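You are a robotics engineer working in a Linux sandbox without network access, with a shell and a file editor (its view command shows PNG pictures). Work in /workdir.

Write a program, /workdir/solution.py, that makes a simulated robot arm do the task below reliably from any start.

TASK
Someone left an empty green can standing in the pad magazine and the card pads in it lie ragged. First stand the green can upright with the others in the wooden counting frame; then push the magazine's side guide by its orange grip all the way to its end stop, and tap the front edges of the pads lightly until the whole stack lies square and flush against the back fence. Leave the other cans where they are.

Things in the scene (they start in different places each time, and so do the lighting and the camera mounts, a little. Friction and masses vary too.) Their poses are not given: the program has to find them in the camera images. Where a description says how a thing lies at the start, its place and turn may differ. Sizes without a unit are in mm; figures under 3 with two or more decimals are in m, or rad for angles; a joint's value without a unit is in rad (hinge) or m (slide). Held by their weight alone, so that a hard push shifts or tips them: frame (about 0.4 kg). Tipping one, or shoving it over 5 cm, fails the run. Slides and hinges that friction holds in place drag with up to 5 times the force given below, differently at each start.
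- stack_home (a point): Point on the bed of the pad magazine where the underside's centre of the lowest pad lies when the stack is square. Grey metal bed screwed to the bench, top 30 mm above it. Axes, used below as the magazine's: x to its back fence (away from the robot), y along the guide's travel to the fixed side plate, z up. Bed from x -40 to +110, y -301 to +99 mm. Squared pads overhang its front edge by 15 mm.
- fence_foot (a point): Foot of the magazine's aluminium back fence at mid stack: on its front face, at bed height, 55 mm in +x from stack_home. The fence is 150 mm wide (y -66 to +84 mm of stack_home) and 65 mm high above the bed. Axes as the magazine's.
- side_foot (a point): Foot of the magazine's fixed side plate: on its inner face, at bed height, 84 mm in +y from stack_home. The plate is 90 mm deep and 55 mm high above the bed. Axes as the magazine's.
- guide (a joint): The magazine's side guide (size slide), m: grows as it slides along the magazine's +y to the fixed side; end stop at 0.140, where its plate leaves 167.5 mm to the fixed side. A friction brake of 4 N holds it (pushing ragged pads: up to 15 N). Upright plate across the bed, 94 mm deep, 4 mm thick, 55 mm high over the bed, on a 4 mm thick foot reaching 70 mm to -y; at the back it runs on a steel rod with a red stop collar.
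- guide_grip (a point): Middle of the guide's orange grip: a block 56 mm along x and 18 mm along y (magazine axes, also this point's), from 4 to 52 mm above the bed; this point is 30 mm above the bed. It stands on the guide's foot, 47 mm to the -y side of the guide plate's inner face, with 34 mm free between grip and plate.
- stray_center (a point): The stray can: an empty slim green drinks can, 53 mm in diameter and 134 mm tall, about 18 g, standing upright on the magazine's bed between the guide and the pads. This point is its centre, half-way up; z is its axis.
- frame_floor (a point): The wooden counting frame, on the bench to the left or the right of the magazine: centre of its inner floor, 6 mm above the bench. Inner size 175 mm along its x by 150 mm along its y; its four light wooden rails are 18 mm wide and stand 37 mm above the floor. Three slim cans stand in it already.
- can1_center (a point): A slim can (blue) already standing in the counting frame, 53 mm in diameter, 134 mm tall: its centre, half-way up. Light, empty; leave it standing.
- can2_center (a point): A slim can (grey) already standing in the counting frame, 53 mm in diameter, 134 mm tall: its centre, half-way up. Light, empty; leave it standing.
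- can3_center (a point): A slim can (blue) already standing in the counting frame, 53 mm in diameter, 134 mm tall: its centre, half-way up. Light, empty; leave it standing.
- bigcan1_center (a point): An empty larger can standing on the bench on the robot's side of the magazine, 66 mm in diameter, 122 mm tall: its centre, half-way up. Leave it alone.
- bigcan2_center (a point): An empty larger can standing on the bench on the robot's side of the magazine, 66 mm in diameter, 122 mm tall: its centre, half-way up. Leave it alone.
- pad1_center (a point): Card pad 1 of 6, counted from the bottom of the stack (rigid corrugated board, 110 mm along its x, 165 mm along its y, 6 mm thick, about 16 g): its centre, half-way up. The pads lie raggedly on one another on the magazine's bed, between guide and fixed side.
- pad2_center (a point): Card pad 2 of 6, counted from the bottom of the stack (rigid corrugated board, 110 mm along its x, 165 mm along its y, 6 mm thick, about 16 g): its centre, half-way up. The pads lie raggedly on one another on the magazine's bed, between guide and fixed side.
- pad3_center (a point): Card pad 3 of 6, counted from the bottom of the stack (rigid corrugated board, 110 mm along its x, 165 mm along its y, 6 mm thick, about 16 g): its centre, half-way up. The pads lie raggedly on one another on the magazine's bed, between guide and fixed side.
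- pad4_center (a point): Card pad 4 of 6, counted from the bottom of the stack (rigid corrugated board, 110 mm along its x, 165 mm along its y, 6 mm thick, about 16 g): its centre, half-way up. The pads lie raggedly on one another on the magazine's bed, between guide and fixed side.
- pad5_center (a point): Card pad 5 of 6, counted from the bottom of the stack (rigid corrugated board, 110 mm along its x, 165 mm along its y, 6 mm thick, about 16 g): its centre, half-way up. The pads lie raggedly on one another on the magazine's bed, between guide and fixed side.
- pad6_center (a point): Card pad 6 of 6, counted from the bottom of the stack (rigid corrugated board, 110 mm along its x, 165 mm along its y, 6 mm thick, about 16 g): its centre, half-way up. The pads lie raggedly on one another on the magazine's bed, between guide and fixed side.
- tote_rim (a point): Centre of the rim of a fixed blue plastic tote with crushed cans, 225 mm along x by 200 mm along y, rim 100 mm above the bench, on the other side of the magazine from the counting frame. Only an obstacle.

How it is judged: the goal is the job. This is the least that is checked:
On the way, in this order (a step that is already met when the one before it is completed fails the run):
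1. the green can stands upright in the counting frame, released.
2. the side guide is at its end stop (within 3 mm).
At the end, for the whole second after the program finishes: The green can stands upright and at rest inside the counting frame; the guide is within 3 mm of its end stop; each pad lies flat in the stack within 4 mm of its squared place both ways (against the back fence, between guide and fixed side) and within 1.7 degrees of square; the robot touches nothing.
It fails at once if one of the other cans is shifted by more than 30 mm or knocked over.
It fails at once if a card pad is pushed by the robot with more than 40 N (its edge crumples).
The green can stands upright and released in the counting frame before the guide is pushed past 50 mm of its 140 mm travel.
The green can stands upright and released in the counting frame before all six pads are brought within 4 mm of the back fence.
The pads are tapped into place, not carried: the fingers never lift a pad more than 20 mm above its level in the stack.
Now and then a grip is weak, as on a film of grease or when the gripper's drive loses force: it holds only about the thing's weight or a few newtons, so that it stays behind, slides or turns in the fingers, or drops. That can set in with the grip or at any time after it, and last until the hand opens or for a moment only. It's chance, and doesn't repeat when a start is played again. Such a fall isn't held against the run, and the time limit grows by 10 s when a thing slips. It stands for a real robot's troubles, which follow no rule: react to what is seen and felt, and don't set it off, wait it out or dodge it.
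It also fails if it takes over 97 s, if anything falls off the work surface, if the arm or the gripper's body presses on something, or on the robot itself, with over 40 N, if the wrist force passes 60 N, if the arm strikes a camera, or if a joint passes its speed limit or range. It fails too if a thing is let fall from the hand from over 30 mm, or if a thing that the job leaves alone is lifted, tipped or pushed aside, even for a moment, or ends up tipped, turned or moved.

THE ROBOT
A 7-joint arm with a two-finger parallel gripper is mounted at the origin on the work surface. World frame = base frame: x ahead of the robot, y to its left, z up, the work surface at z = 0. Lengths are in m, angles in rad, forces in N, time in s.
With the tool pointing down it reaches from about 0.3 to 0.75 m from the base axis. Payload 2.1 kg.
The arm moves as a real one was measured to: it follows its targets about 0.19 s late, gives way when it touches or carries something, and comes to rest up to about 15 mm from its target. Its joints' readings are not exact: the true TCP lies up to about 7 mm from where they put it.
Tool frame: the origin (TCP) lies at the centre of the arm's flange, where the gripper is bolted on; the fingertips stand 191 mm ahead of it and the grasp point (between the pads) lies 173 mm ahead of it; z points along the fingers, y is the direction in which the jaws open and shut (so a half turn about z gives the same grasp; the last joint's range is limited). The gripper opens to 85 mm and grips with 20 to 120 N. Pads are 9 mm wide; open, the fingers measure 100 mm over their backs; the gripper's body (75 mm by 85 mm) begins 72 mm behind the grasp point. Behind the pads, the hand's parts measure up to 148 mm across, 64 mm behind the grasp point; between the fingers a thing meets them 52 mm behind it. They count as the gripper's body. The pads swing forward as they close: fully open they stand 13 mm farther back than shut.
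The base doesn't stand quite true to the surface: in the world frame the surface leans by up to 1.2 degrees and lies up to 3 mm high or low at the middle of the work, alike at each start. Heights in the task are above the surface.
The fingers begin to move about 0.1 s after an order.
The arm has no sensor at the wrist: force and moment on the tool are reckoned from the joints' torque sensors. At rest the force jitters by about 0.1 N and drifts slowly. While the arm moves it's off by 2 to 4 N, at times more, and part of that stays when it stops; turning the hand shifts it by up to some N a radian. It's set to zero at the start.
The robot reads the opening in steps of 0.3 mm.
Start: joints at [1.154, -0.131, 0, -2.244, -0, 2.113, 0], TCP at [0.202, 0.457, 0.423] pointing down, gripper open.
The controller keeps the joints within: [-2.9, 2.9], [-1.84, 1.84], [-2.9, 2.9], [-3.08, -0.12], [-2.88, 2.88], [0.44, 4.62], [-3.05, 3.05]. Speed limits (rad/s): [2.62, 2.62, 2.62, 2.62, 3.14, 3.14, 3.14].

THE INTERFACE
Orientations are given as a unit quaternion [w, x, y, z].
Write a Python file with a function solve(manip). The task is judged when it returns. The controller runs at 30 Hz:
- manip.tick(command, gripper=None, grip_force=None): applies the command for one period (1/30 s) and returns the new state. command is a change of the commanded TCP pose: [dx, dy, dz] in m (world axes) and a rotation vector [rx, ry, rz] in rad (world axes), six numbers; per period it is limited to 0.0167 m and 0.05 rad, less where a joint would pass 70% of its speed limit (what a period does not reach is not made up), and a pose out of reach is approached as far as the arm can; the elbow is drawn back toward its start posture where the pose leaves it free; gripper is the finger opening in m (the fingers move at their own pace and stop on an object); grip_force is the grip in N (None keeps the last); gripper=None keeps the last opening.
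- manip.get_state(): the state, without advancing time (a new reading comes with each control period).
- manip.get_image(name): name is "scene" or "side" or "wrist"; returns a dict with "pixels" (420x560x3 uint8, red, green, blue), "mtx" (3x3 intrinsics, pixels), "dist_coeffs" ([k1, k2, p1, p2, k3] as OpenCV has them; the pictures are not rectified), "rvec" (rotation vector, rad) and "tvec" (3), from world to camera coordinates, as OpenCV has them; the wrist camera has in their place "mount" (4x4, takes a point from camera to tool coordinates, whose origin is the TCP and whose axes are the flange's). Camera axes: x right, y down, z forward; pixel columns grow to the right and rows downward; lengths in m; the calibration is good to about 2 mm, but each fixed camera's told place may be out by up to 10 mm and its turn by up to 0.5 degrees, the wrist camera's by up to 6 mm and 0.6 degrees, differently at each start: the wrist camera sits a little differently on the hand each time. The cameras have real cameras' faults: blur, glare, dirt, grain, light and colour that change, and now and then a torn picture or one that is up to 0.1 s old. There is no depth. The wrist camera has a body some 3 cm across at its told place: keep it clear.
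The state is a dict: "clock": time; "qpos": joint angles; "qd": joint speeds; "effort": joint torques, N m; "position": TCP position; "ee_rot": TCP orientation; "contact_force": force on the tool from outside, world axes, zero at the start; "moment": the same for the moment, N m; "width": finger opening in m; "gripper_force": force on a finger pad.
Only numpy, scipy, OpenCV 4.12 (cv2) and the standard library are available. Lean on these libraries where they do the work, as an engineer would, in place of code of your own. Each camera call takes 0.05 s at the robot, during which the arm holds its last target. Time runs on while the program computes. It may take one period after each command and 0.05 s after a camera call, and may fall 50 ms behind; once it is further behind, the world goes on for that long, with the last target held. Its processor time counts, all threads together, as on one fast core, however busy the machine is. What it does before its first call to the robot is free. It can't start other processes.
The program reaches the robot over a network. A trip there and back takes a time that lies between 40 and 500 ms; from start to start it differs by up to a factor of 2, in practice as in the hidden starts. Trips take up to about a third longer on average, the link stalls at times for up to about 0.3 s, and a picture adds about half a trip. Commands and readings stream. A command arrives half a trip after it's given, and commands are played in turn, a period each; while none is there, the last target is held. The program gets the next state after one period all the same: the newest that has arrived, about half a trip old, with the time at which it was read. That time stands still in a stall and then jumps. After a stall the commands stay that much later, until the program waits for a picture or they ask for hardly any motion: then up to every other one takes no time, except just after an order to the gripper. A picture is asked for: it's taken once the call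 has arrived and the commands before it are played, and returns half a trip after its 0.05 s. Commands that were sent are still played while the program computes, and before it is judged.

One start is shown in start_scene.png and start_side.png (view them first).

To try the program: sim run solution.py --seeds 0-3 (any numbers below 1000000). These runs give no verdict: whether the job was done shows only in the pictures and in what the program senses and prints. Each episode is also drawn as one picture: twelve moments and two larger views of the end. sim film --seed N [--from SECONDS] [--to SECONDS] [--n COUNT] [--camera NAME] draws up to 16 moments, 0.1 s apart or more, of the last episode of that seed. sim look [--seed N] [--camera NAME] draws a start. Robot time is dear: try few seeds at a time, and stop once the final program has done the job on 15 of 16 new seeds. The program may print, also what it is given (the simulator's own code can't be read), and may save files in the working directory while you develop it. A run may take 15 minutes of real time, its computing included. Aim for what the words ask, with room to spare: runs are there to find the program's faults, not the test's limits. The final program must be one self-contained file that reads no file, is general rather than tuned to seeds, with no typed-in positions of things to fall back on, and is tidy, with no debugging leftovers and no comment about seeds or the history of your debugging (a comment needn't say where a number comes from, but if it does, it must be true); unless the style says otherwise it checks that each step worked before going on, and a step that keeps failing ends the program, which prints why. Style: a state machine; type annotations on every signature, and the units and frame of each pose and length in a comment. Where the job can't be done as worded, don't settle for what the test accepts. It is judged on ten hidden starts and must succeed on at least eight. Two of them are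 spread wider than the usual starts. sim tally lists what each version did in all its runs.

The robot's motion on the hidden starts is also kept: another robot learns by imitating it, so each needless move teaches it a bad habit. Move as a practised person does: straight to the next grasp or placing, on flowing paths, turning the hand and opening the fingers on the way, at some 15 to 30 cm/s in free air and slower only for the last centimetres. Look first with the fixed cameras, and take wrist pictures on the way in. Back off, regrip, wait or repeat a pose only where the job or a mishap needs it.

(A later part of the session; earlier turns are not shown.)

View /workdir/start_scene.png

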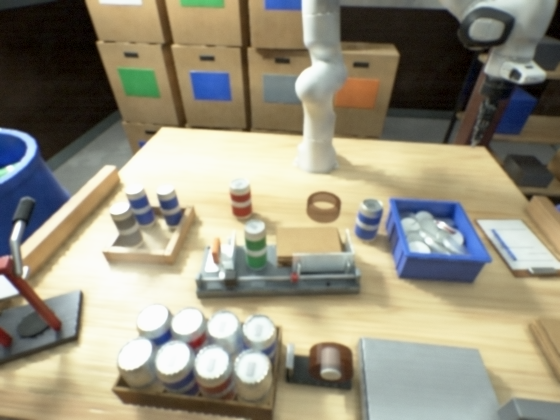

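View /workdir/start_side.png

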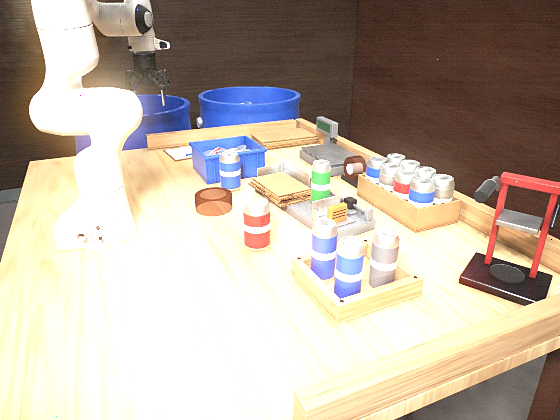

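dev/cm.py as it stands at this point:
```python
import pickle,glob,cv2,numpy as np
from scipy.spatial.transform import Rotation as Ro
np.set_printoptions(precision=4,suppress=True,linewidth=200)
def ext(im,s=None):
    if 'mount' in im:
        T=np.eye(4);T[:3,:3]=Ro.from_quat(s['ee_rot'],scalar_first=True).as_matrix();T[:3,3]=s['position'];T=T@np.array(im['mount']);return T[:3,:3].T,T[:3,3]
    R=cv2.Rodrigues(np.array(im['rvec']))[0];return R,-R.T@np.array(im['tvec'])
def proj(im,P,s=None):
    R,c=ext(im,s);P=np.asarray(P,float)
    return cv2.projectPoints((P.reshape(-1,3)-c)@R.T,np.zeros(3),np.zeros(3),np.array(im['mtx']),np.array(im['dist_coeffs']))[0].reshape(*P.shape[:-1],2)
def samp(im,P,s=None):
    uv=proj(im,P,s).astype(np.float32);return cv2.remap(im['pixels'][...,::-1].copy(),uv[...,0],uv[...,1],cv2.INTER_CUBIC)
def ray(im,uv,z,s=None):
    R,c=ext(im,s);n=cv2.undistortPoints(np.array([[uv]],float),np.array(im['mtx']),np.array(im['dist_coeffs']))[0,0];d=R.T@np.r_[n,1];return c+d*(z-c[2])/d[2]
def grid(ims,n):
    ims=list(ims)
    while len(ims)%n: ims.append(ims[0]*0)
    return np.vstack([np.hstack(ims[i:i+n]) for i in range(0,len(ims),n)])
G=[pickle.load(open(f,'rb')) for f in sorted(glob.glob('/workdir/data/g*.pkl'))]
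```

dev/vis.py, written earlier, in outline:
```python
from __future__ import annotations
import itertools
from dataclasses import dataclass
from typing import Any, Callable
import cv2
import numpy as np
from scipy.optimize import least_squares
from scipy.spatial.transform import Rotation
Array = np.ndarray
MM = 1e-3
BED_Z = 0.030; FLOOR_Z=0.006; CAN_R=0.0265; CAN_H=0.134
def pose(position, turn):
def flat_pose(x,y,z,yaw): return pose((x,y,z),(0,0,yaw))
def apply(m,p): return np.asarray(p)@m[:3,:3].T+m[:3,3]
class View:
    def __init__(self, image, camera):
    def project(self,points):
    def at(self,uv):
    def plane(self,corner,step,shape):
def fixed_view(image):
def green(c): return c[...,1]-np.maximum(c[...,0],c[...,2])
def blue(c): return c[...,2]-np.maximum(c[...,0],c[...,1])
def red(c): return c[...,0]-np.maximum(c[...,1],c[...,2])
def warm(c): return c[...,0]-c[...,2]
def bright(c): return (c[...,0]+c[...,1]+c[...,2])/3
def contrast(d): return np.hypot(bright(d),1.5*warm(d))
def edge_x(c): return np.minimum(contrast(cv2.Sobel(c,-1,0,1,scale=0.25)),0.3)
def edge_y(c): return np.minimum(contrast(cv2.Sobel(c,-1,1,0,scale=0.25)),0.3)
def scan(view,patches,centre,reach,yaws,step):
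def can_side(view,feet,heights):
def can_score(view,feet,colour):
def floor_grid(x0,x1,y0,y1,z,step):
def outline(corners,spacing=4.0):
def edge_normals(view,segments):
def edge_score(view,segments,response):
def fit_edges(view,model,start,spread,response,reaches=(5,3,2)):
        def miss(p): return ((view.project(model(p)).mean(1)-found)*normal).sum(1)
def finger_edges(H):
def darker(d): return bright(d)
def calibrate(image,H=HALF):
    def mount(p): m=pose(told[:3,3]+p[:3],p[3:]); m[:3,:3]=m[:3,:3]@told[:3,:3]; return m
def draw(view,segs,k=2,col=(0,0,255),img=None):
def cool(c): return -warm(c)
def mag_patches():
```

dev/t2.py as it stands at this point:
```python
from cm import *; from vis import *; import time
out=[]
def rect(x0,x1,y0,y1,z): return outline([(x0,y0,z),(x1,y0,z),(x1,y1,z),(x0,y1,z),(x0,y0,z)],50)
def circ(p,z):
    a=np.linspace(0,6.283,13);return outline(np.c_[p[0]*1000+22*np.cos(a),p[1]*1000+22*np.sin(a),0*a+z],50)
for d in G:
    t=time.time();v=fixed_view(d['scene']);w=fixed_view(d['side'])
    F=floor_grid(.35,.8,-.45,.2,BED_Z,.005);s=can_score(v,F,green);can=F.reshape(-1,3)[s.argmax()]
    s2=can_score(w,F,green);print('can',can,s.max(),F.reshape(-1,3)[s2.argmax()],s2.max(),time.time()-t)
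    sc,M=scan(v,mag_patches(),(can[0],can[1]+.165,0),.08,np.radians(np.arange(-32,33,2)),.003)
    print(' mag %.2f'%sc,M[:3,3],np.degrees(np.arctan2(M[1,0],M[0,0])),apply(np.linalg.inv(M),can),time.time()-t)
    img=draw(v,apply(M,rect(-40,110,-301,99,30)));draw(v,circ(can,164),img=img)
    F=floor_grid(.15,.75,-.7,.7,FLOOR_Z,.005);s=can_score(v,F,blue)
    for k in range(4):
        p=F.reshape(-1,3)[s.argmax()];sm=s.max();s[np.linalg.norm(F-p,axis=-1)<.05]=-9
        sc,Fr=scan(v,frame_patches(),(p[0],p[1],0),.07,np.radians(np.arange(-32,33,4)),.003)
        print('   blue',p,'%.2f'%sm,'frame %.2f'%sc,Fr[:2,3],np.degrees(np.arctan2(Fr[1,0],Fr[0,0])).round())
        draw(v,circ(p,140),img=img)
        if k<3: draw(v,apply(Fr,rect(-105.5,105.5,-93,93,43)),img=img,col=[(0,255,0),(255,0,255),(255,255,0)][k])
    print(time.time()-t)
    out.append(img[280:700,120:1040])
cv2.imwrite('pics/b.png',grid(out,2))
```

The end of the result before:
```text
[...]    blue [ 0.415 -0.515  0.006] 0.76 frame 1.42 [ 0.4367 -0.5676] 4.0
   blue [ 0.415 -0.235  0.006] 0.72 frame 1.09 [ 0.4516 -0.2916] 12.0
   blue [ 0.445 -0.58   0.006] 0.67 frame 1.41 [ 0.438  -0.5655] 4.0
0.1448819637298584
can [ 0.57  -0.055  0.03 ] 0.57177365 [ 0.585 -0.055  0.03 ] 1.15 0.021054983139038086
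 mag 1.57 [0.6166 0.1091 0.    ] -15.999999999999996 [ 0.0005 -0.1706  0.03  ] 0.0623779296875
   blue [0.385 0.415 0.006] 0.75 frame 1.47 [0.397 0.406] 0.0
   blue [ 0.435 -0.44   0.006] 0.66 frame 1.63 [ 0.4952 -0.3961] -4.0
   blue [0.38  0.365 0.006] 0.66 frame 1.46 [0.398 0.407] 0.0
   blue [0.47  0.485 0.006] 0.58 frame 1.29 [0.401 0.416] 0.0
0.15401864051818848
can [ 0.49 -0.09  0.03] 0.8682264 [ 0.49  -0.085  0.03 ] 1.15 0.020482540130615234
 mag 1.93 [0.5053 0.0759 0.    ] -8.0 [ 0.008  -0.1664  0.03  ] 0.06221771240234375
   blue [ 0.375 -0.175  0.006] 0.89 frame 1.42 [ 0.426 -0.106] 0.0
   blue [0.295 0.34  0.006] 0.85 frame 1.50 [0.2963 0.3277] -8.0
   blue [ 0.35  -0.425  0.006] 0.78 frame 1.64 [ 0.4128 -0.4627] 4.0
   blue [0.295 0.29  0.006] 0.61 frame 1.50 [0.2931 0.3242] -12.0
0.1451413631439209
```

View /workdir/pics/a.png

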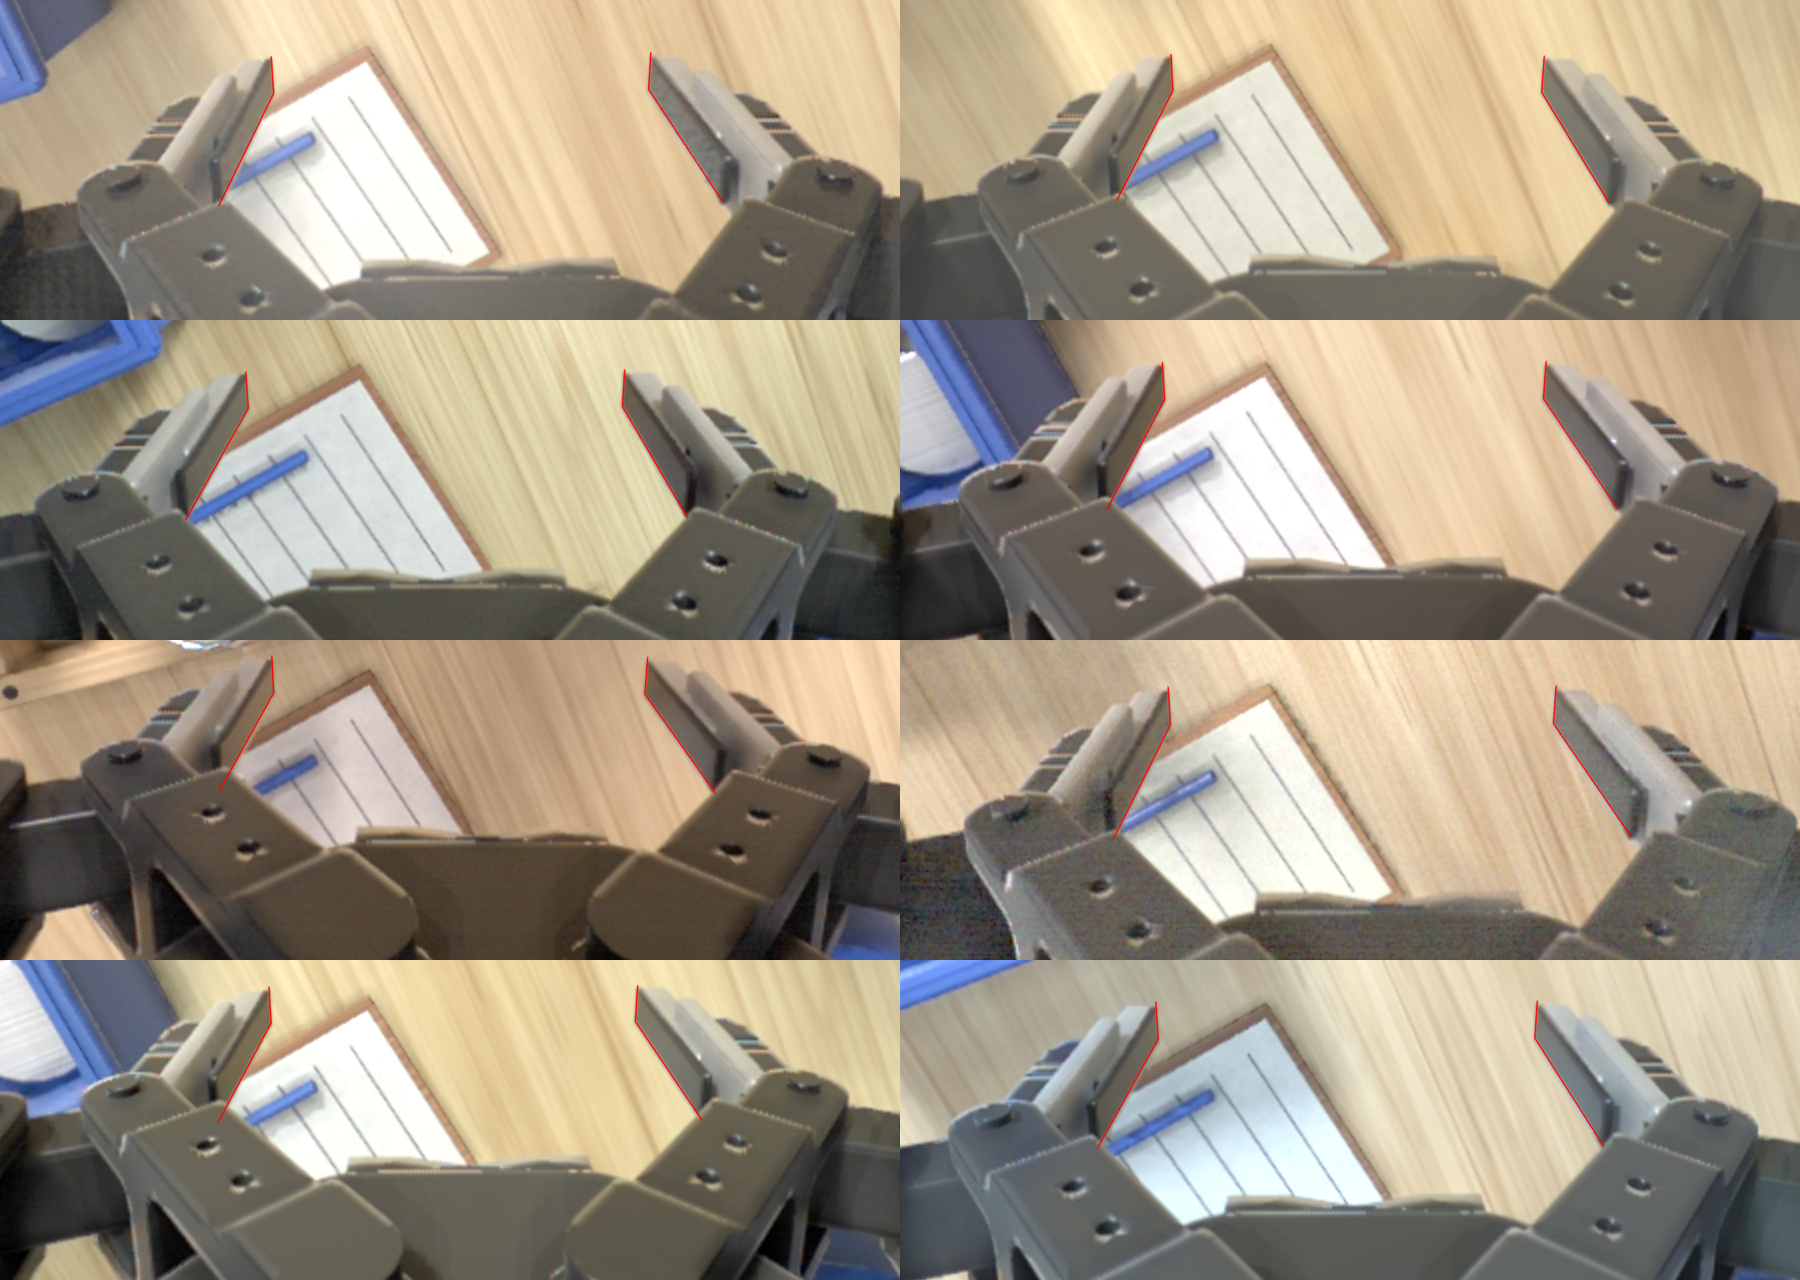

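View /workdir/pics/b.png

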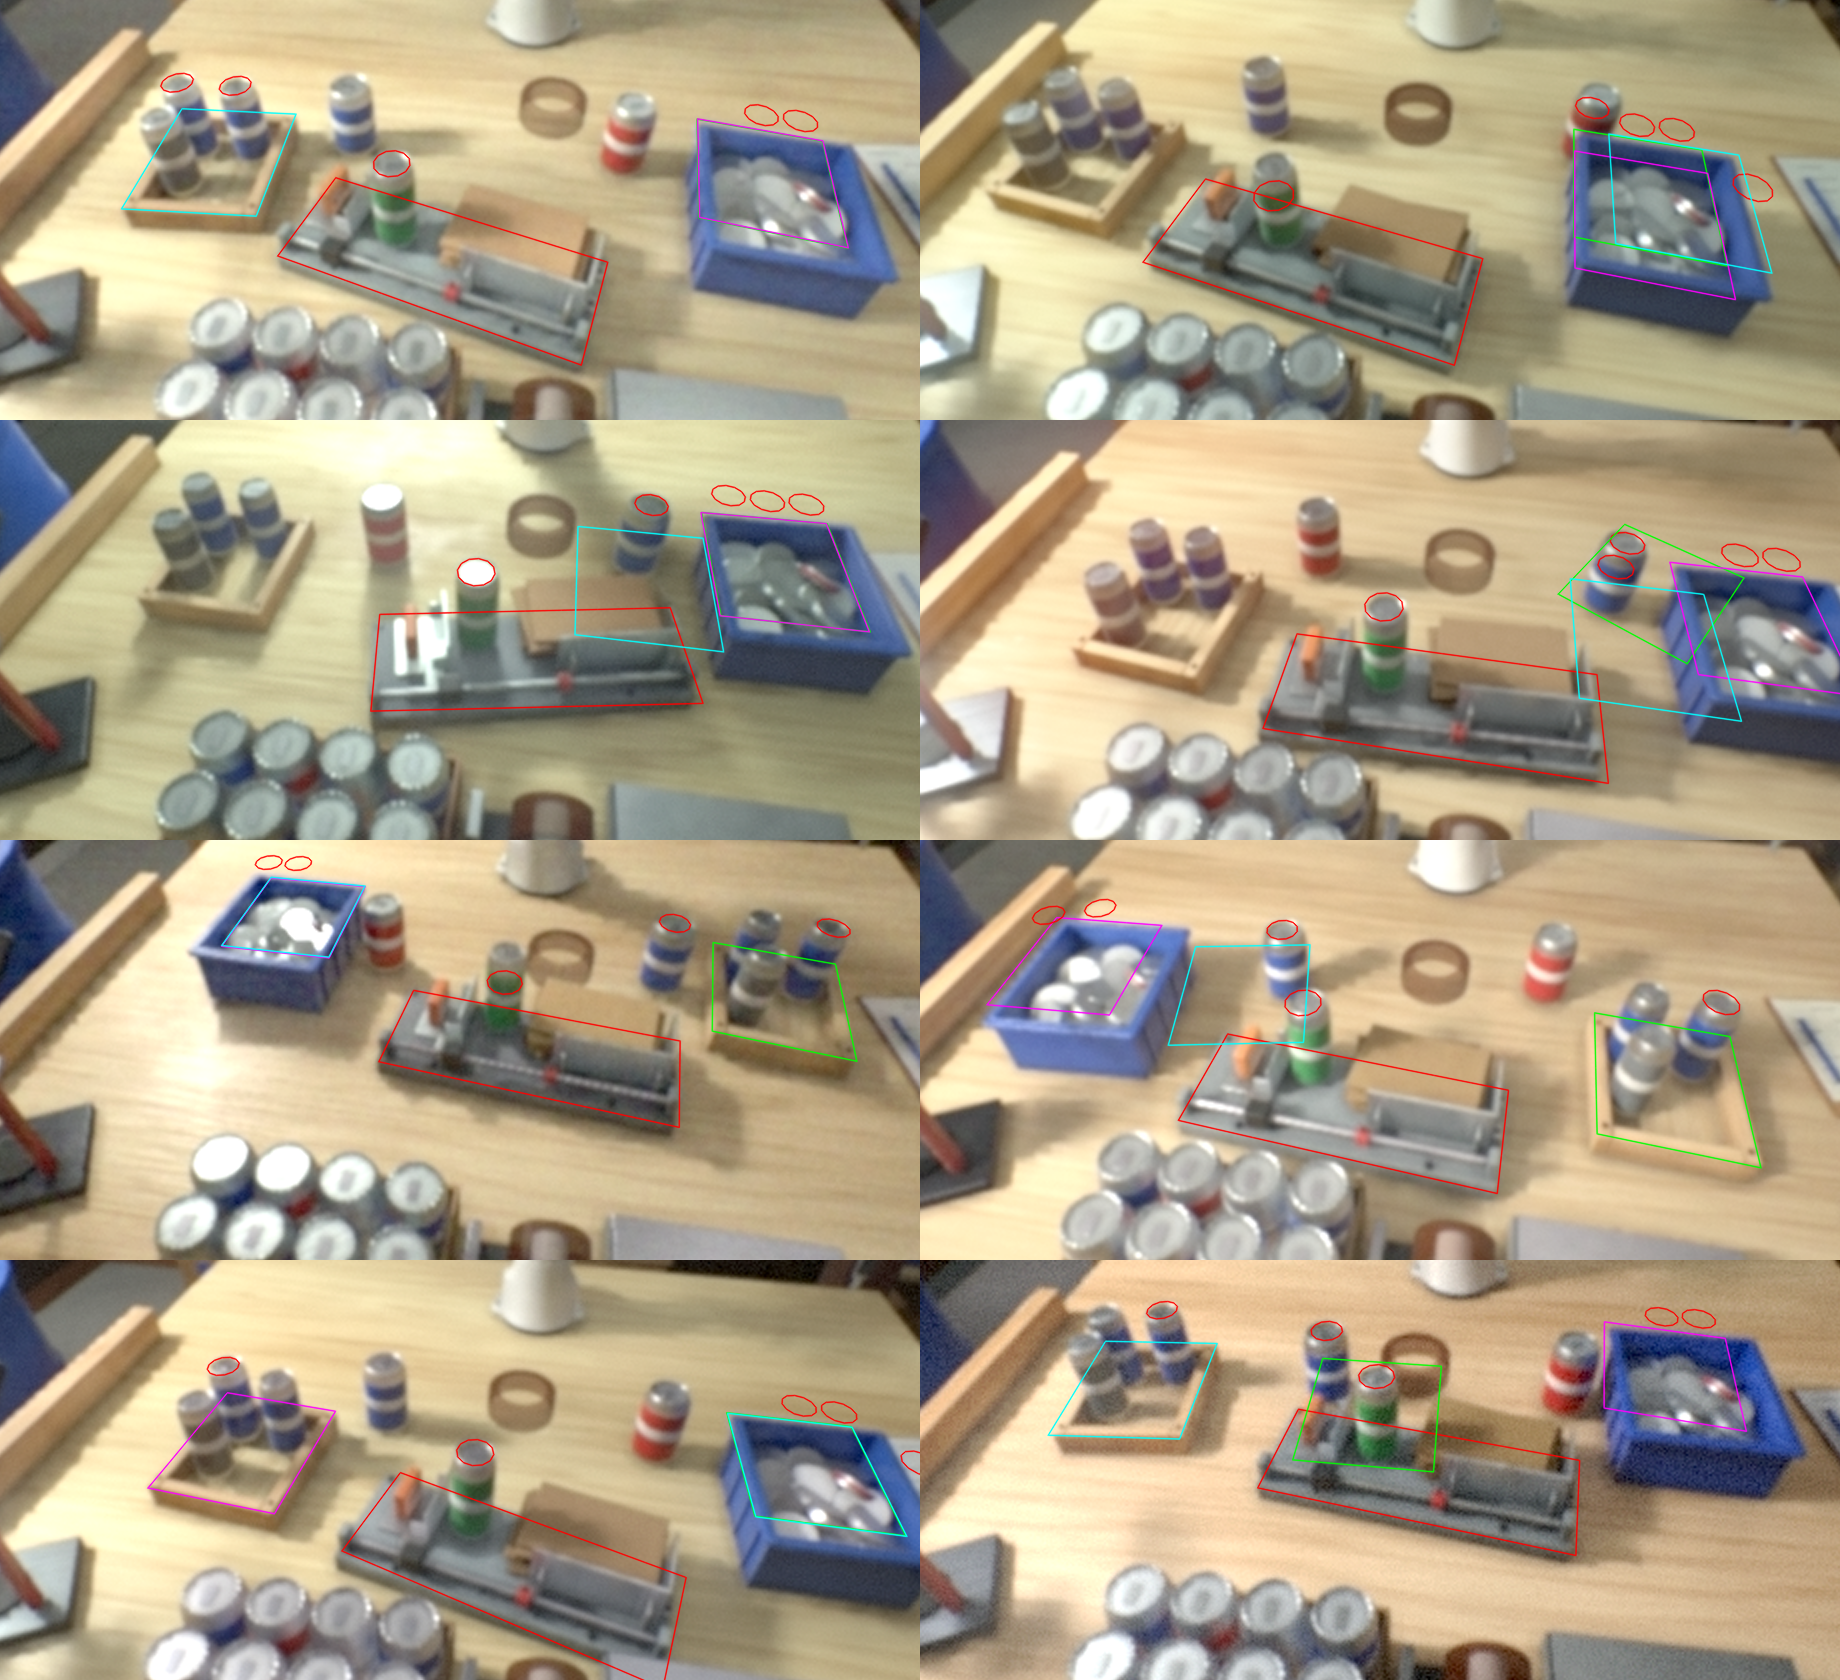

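```bash
cd /workdir; cat >> dev/vis.py <<'E'
def band_score(view,feet):
    low,band,up1,up2,neck=can_side(view,feet,(0.048,0.0675,0.086,0.102,0.124))
    r=lambda c:c[...,0]*.5+c[...,1]*.5
    up=np.maximum(r(up1),r(up2))
    even=np.abs(up1-up2).max(-1)
    c=lambda a:np.clip(a,-.1,.25)
    notwood=np.minimum(np.median(warm(up1))-np.maximum(warm(up1),warm(up2)),0.2)
    return np.minimum(c(r(band)-up),c(r(band)-r(low))+.08)+.5*c(r(neck)-up)-.5*even+notwood*.7-np.maximum(np.maximum(blue(band),blue(neck)),0)
E
cat > dev/t3.py <<'E'
from cm import *; from vis import *; import time
out=[]
for d in G:
    t=time.time();v=fixed_view(d['scene']);w=fixed_view(d['side'])
    F=floor_grid(.15,.75,-.7,.7,FLOOR_Z,.004);a=band_score(v,F);b=band_score(w,F)
    o=np.stack([a,cv2.dilate(b,np.ones((5,5)))*.5+a*.5,b],-1)
    out.append(cv2.resize(np.uint8(np.clip(np.hstack([a,b,o[...,1]])*600,0,255)),None,fx=1.6,fy=1.6))
cv2.imwrite('pics/b.png',grid(out,1))
E
python3 dev/t3.py
```

View /workdir/pics/b.png

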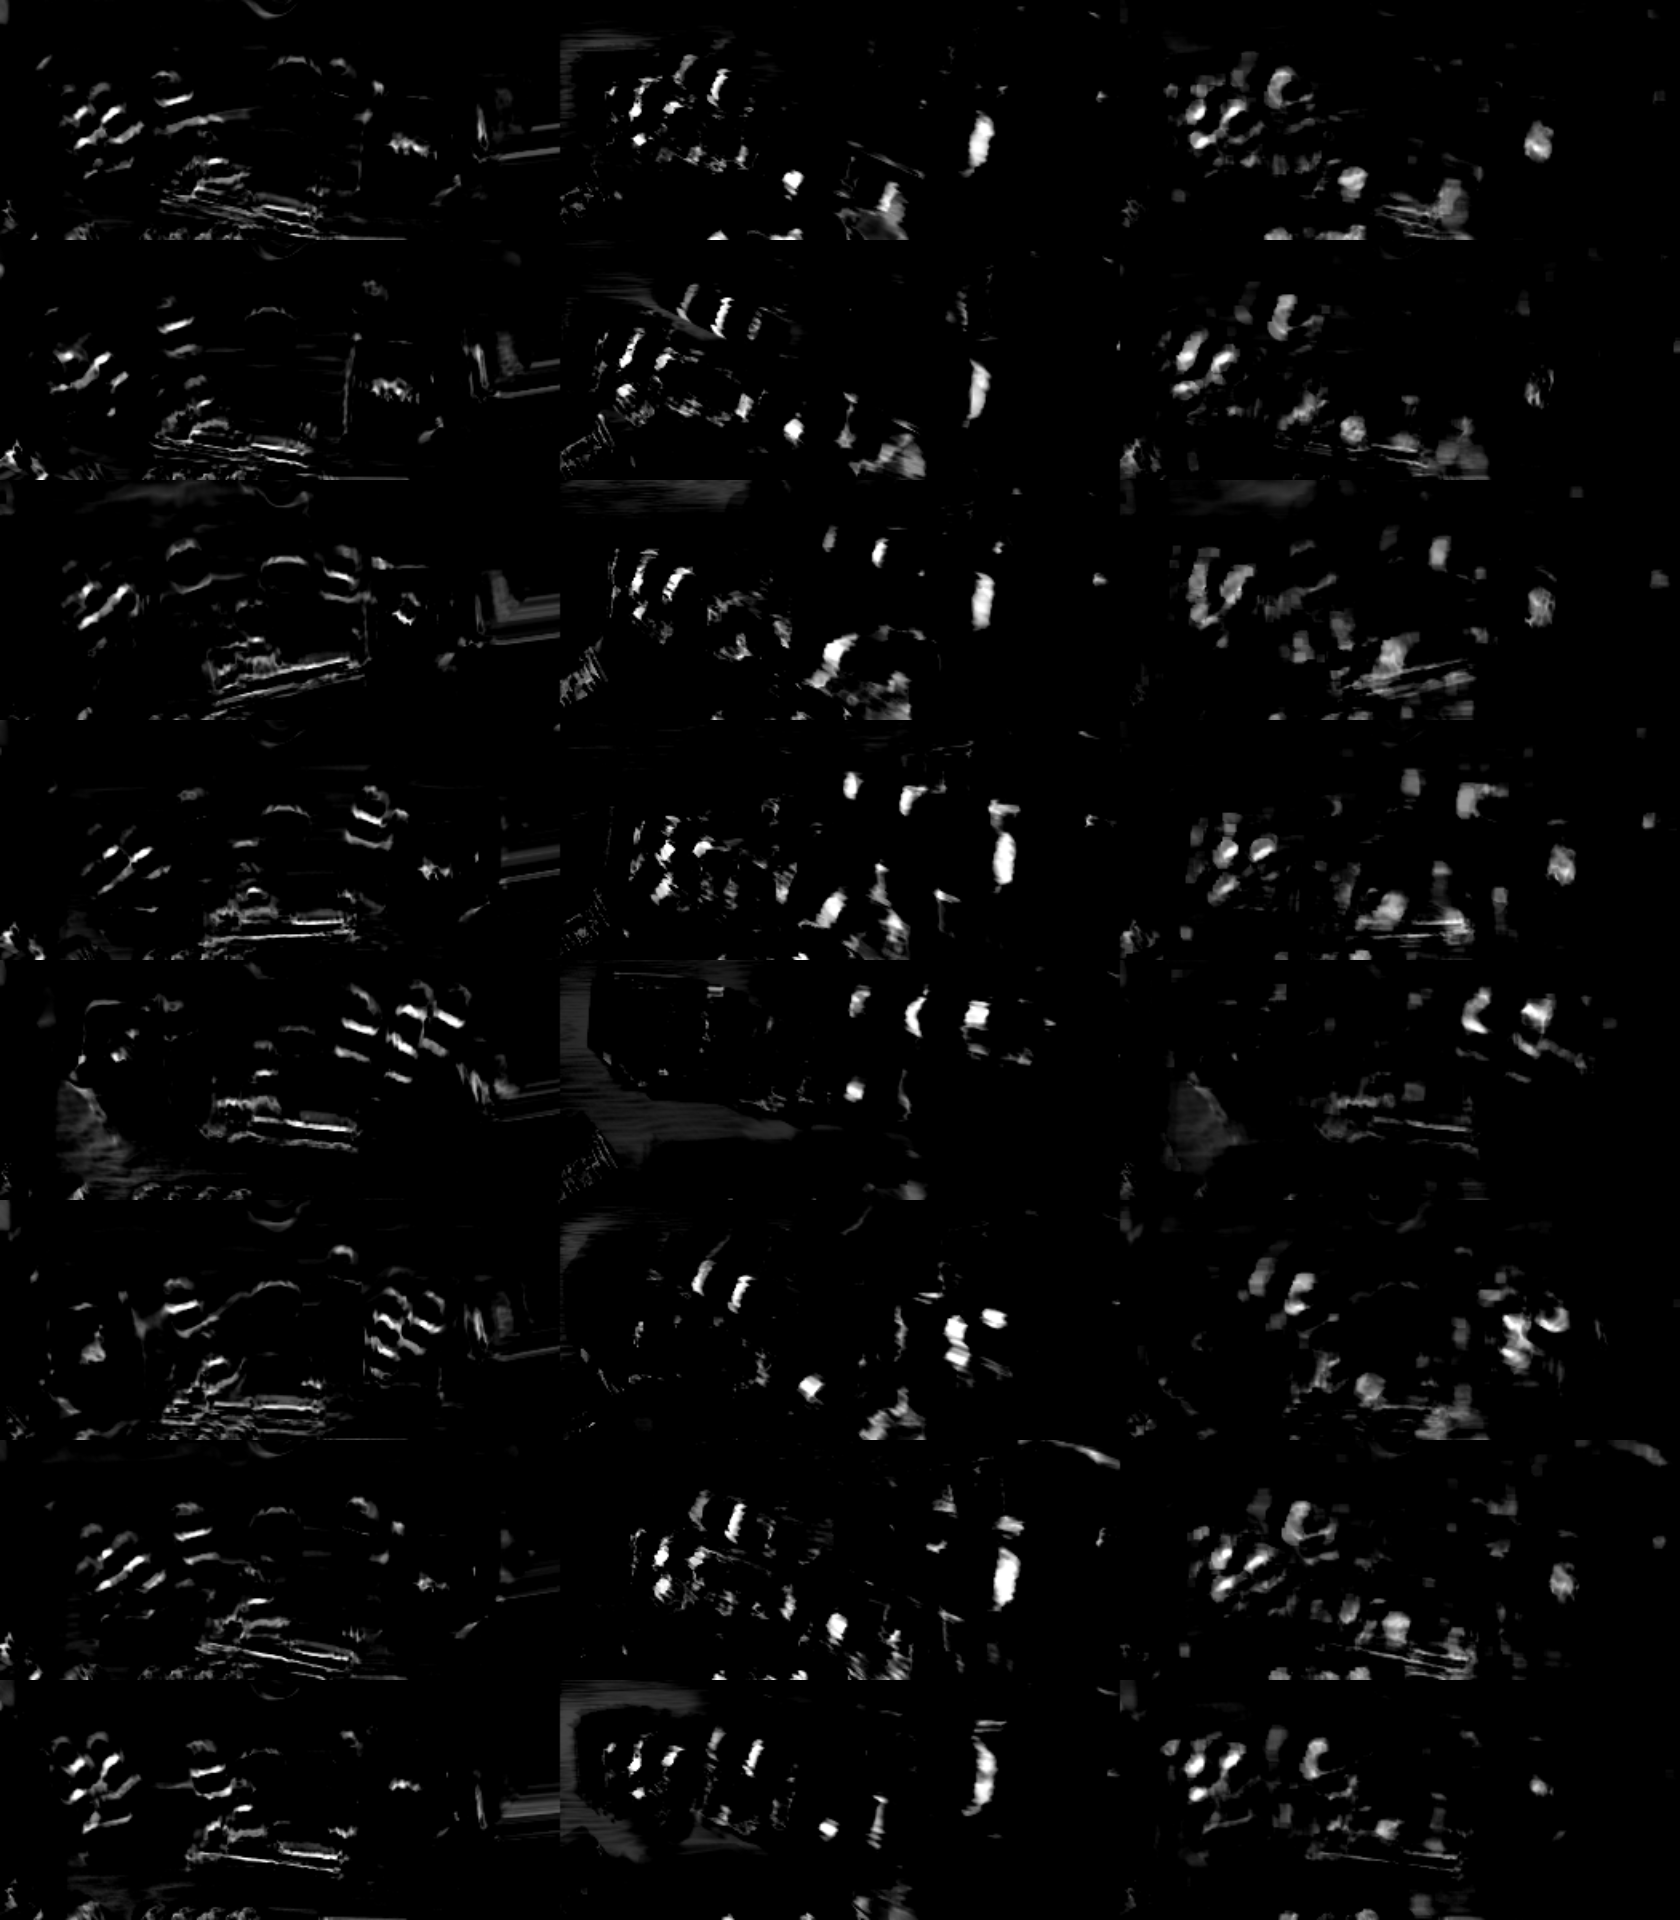

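```bash
cd /workdir; cat >> dev/vis.py <<'E'
def yaw_of(m): return float(np.arctan2(m[1,0],m[0,0]))
def box(x0,x1,y0,y1,z,spacing=4.): return outline([(x0,y0,z),(x1,y0,z),(x1,y1,z),(x0,y1,z),(x0,y0,z)],spacing)
def green_score(view,feet):
    foot,low,band,up1,up2,neck=green(can_side(view,feet,(0.028,0.048,0.0675,0.086,0.102,0.124)))
    up=np.minimum(up1,up2)
    return 2*up+0.5*(foot+low)-band-neck
def coarse(v,w):
    F=floor_grid(.3,.8,-.45,.25,BED_Z,.005)
    a=green_score(v,F); b=cv2.dilate(green_score(w,F),np.ones((7,7)))
    s=a/a.max()+b/b.max(); can=F.reshape(-1,3)[s.argmax()]
    sc,M=scan(v,mag_patches(),(can[0],can[1]+.165,0),.07,np.radians(np.arange(-32,33,2)),.003)
    mid=apply(M,(0,-.1,0))
    sides=[floor_grid(mid[0]-.3,mid[0]+.1,mid[1]+y0,mid[1]+y0+.4,FLOOR_Z,.004) for y0 in (-.6,.2)]
    bl=[(blue(v.at(v.project(F+[0,0,.06])))>.1).mean() for F in sides]
    F=sides[np.argmin(bl)]
    cans=np.maximum(band_score(v,F)+cv2.dilate(band_score(w,F),np.ones((5,5))),0)
    c=F.reshape(-1,3)[cv2.blur(cans**2,(31,31),borderType=cv2.BORDER_CONSTANT).argmax()]
    fs,Fr=scan(v,frame_patches(),(c[0],c[1],0),.08,np.radians(np.arange(-32,33,2)),.003)
    corners=apply(Fr,[(sx*.045,sy*.04,0) for sx in(-1,1) for sy in (-1,1)])
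    occ=[(cans**2)[np.linalg.norm((F-k)[...,:2],axis=-1)<.028].mean()**.5 for k in corners]
    print('can',can[:2],a.max().round(2),b.max().round(2),s.max().round(2),'mag %.2f'%sc,M[:2,3],np.degrees(yaw_of(M)).round(),'blue',np.round(bl,2),'frame %.2f'%fs,Fr[:2,3],np.degrees(yaw_of(Fr)).round(),(c-Fr[:3,3])[:2],np.round(occ,2))
    return can,M,Fr,corners[np.argmin(occ)]
def mag_patches():
    return [(cool,1.0,30,-38,-28,-215,-125),(warm,1.0,30,-56,-44,-295,-125),(cool,1.0,30,100,108,-295,95),(warm,1.0,0,113,122,-295,95),(cool,1.0,5,110,110,-295,95),
            (warm,0.5,30,-30,100,-320,-308),(edge_x,2,0,110,110,-295,95),(edge_x,2,30,-40,-40,-215,-125),
            (red,1.0,82,-22,28,-276,-264),(red,1.0,52,84,92,-72,-64)]
E
cat > dev/t2.py <<'E'
from cm import *; from vis import *; import time
out=[]
def circ(p,z):
    a=np.linspace(0,6.283,13);return outline(np.c_[p[0]*1000+22*np.cos(a),p[1]*1000+22*np.sin(a),0*a+z],50)
for d in G:
    t=time.time();v=fixed_view(d['scene']);w=fixed_view(d['side'])
    can,M,Fr,spot=coarse(v,w)
    img=draw(v,apply(M,box(-40,110,-301,99,30)));draw(v,circ(can,164),img=img);draw(v,circ(spot,6),img=img)
    draw(v,apply(Fr,box(-105.5,105.5,-93,93,43)),img=img)
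    out.append(img[280:700,120:1040])
print(time.time()-t)
cv2.imwrite('pics/b.png',grid(out,2))
E
python3 dev/t2.py
```

View /workdir/pics/b.png

```text
can [ 0.57 -0.16] 0.86 1.48 2.0 mag 2.15 [0.5904 0.0123] -14.0 blue [0.04 0.31] frame 1.66 [ 0.502  -0.4511] 6.0 [-0.0438 -0.0137] [0.27 0.34 0.04 0.11]
can [ 0.575 -0.18 ] 0.66 1.33 2.0 mag 1.74 [ 0.589  -0.0211] -12.0 blue [0.   0.27] frame 1.71 [ 0.5037 -0.4944] -8.0 [-0.0395 -0.0005] [0.52 0.5  0.29 0.01]
can [ 0.57 -0.06] 0.42 1.5 2.0 mag 1.46 [0.5249 0.0999] 14.0 blue [0.03 0.27] frame 1.49 [ 0.4718 -0.4412] -2.0 [-0.0307 -0.0199] [0.22 0.33 0.27 0.  ]
can [ 0.59 -0.07] 0.9 1.97 2.0 mag 1.89 [0.5749 0.0975] 2.0 blue [0.   0.33] frame 1.83 [ 0.55   -0.3671] -6.0 [-0.0356 -0.0234] [0.2  0.07 0.12 0.04]
can [ 0.455 -0.04 ] 0.79 1.2 1.99 mag 1.82 [0.4776 0.1106] -6.0 blue [0.28 0.05] frame 1.51 [0.3445 0.366 ] -10.0 [-0.0254 -0.0229] [0.56 0.   0.35 0.14]
can [ 0.575 -0.155] 1.0 1.36 1.84 mag 1.71 [0.5868 0.0062] -4.0 blue [0.31 0.04] frame 1.42 [0.5146 0.3119] -2.0 [-0.0148  0.0065] [0.55 0.39 0.35 0.02]
can [ 0.57  -0.055] 0.83 1.42 2.0 mag 2.17 [0.61   0.1093] -14.0 blue [0.05 0.34] frame 1.83 [ 0.5197 -0.378 ] -6.0 [-0.0419 -0.0258] [0.15 0.11 0.07 0.06]
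can [ 0.49 -0.09] 1.21 1.34 2.0 mag 2.54 [0.5023 0.0763] -8.0 blue [0.04 0.36] frame 1.64 [ 0.4112 -0.4639] 6.0 [-0.0269 -0.0028] [0.58 0.52 0.27 0.03]
0.1319742202758789
```

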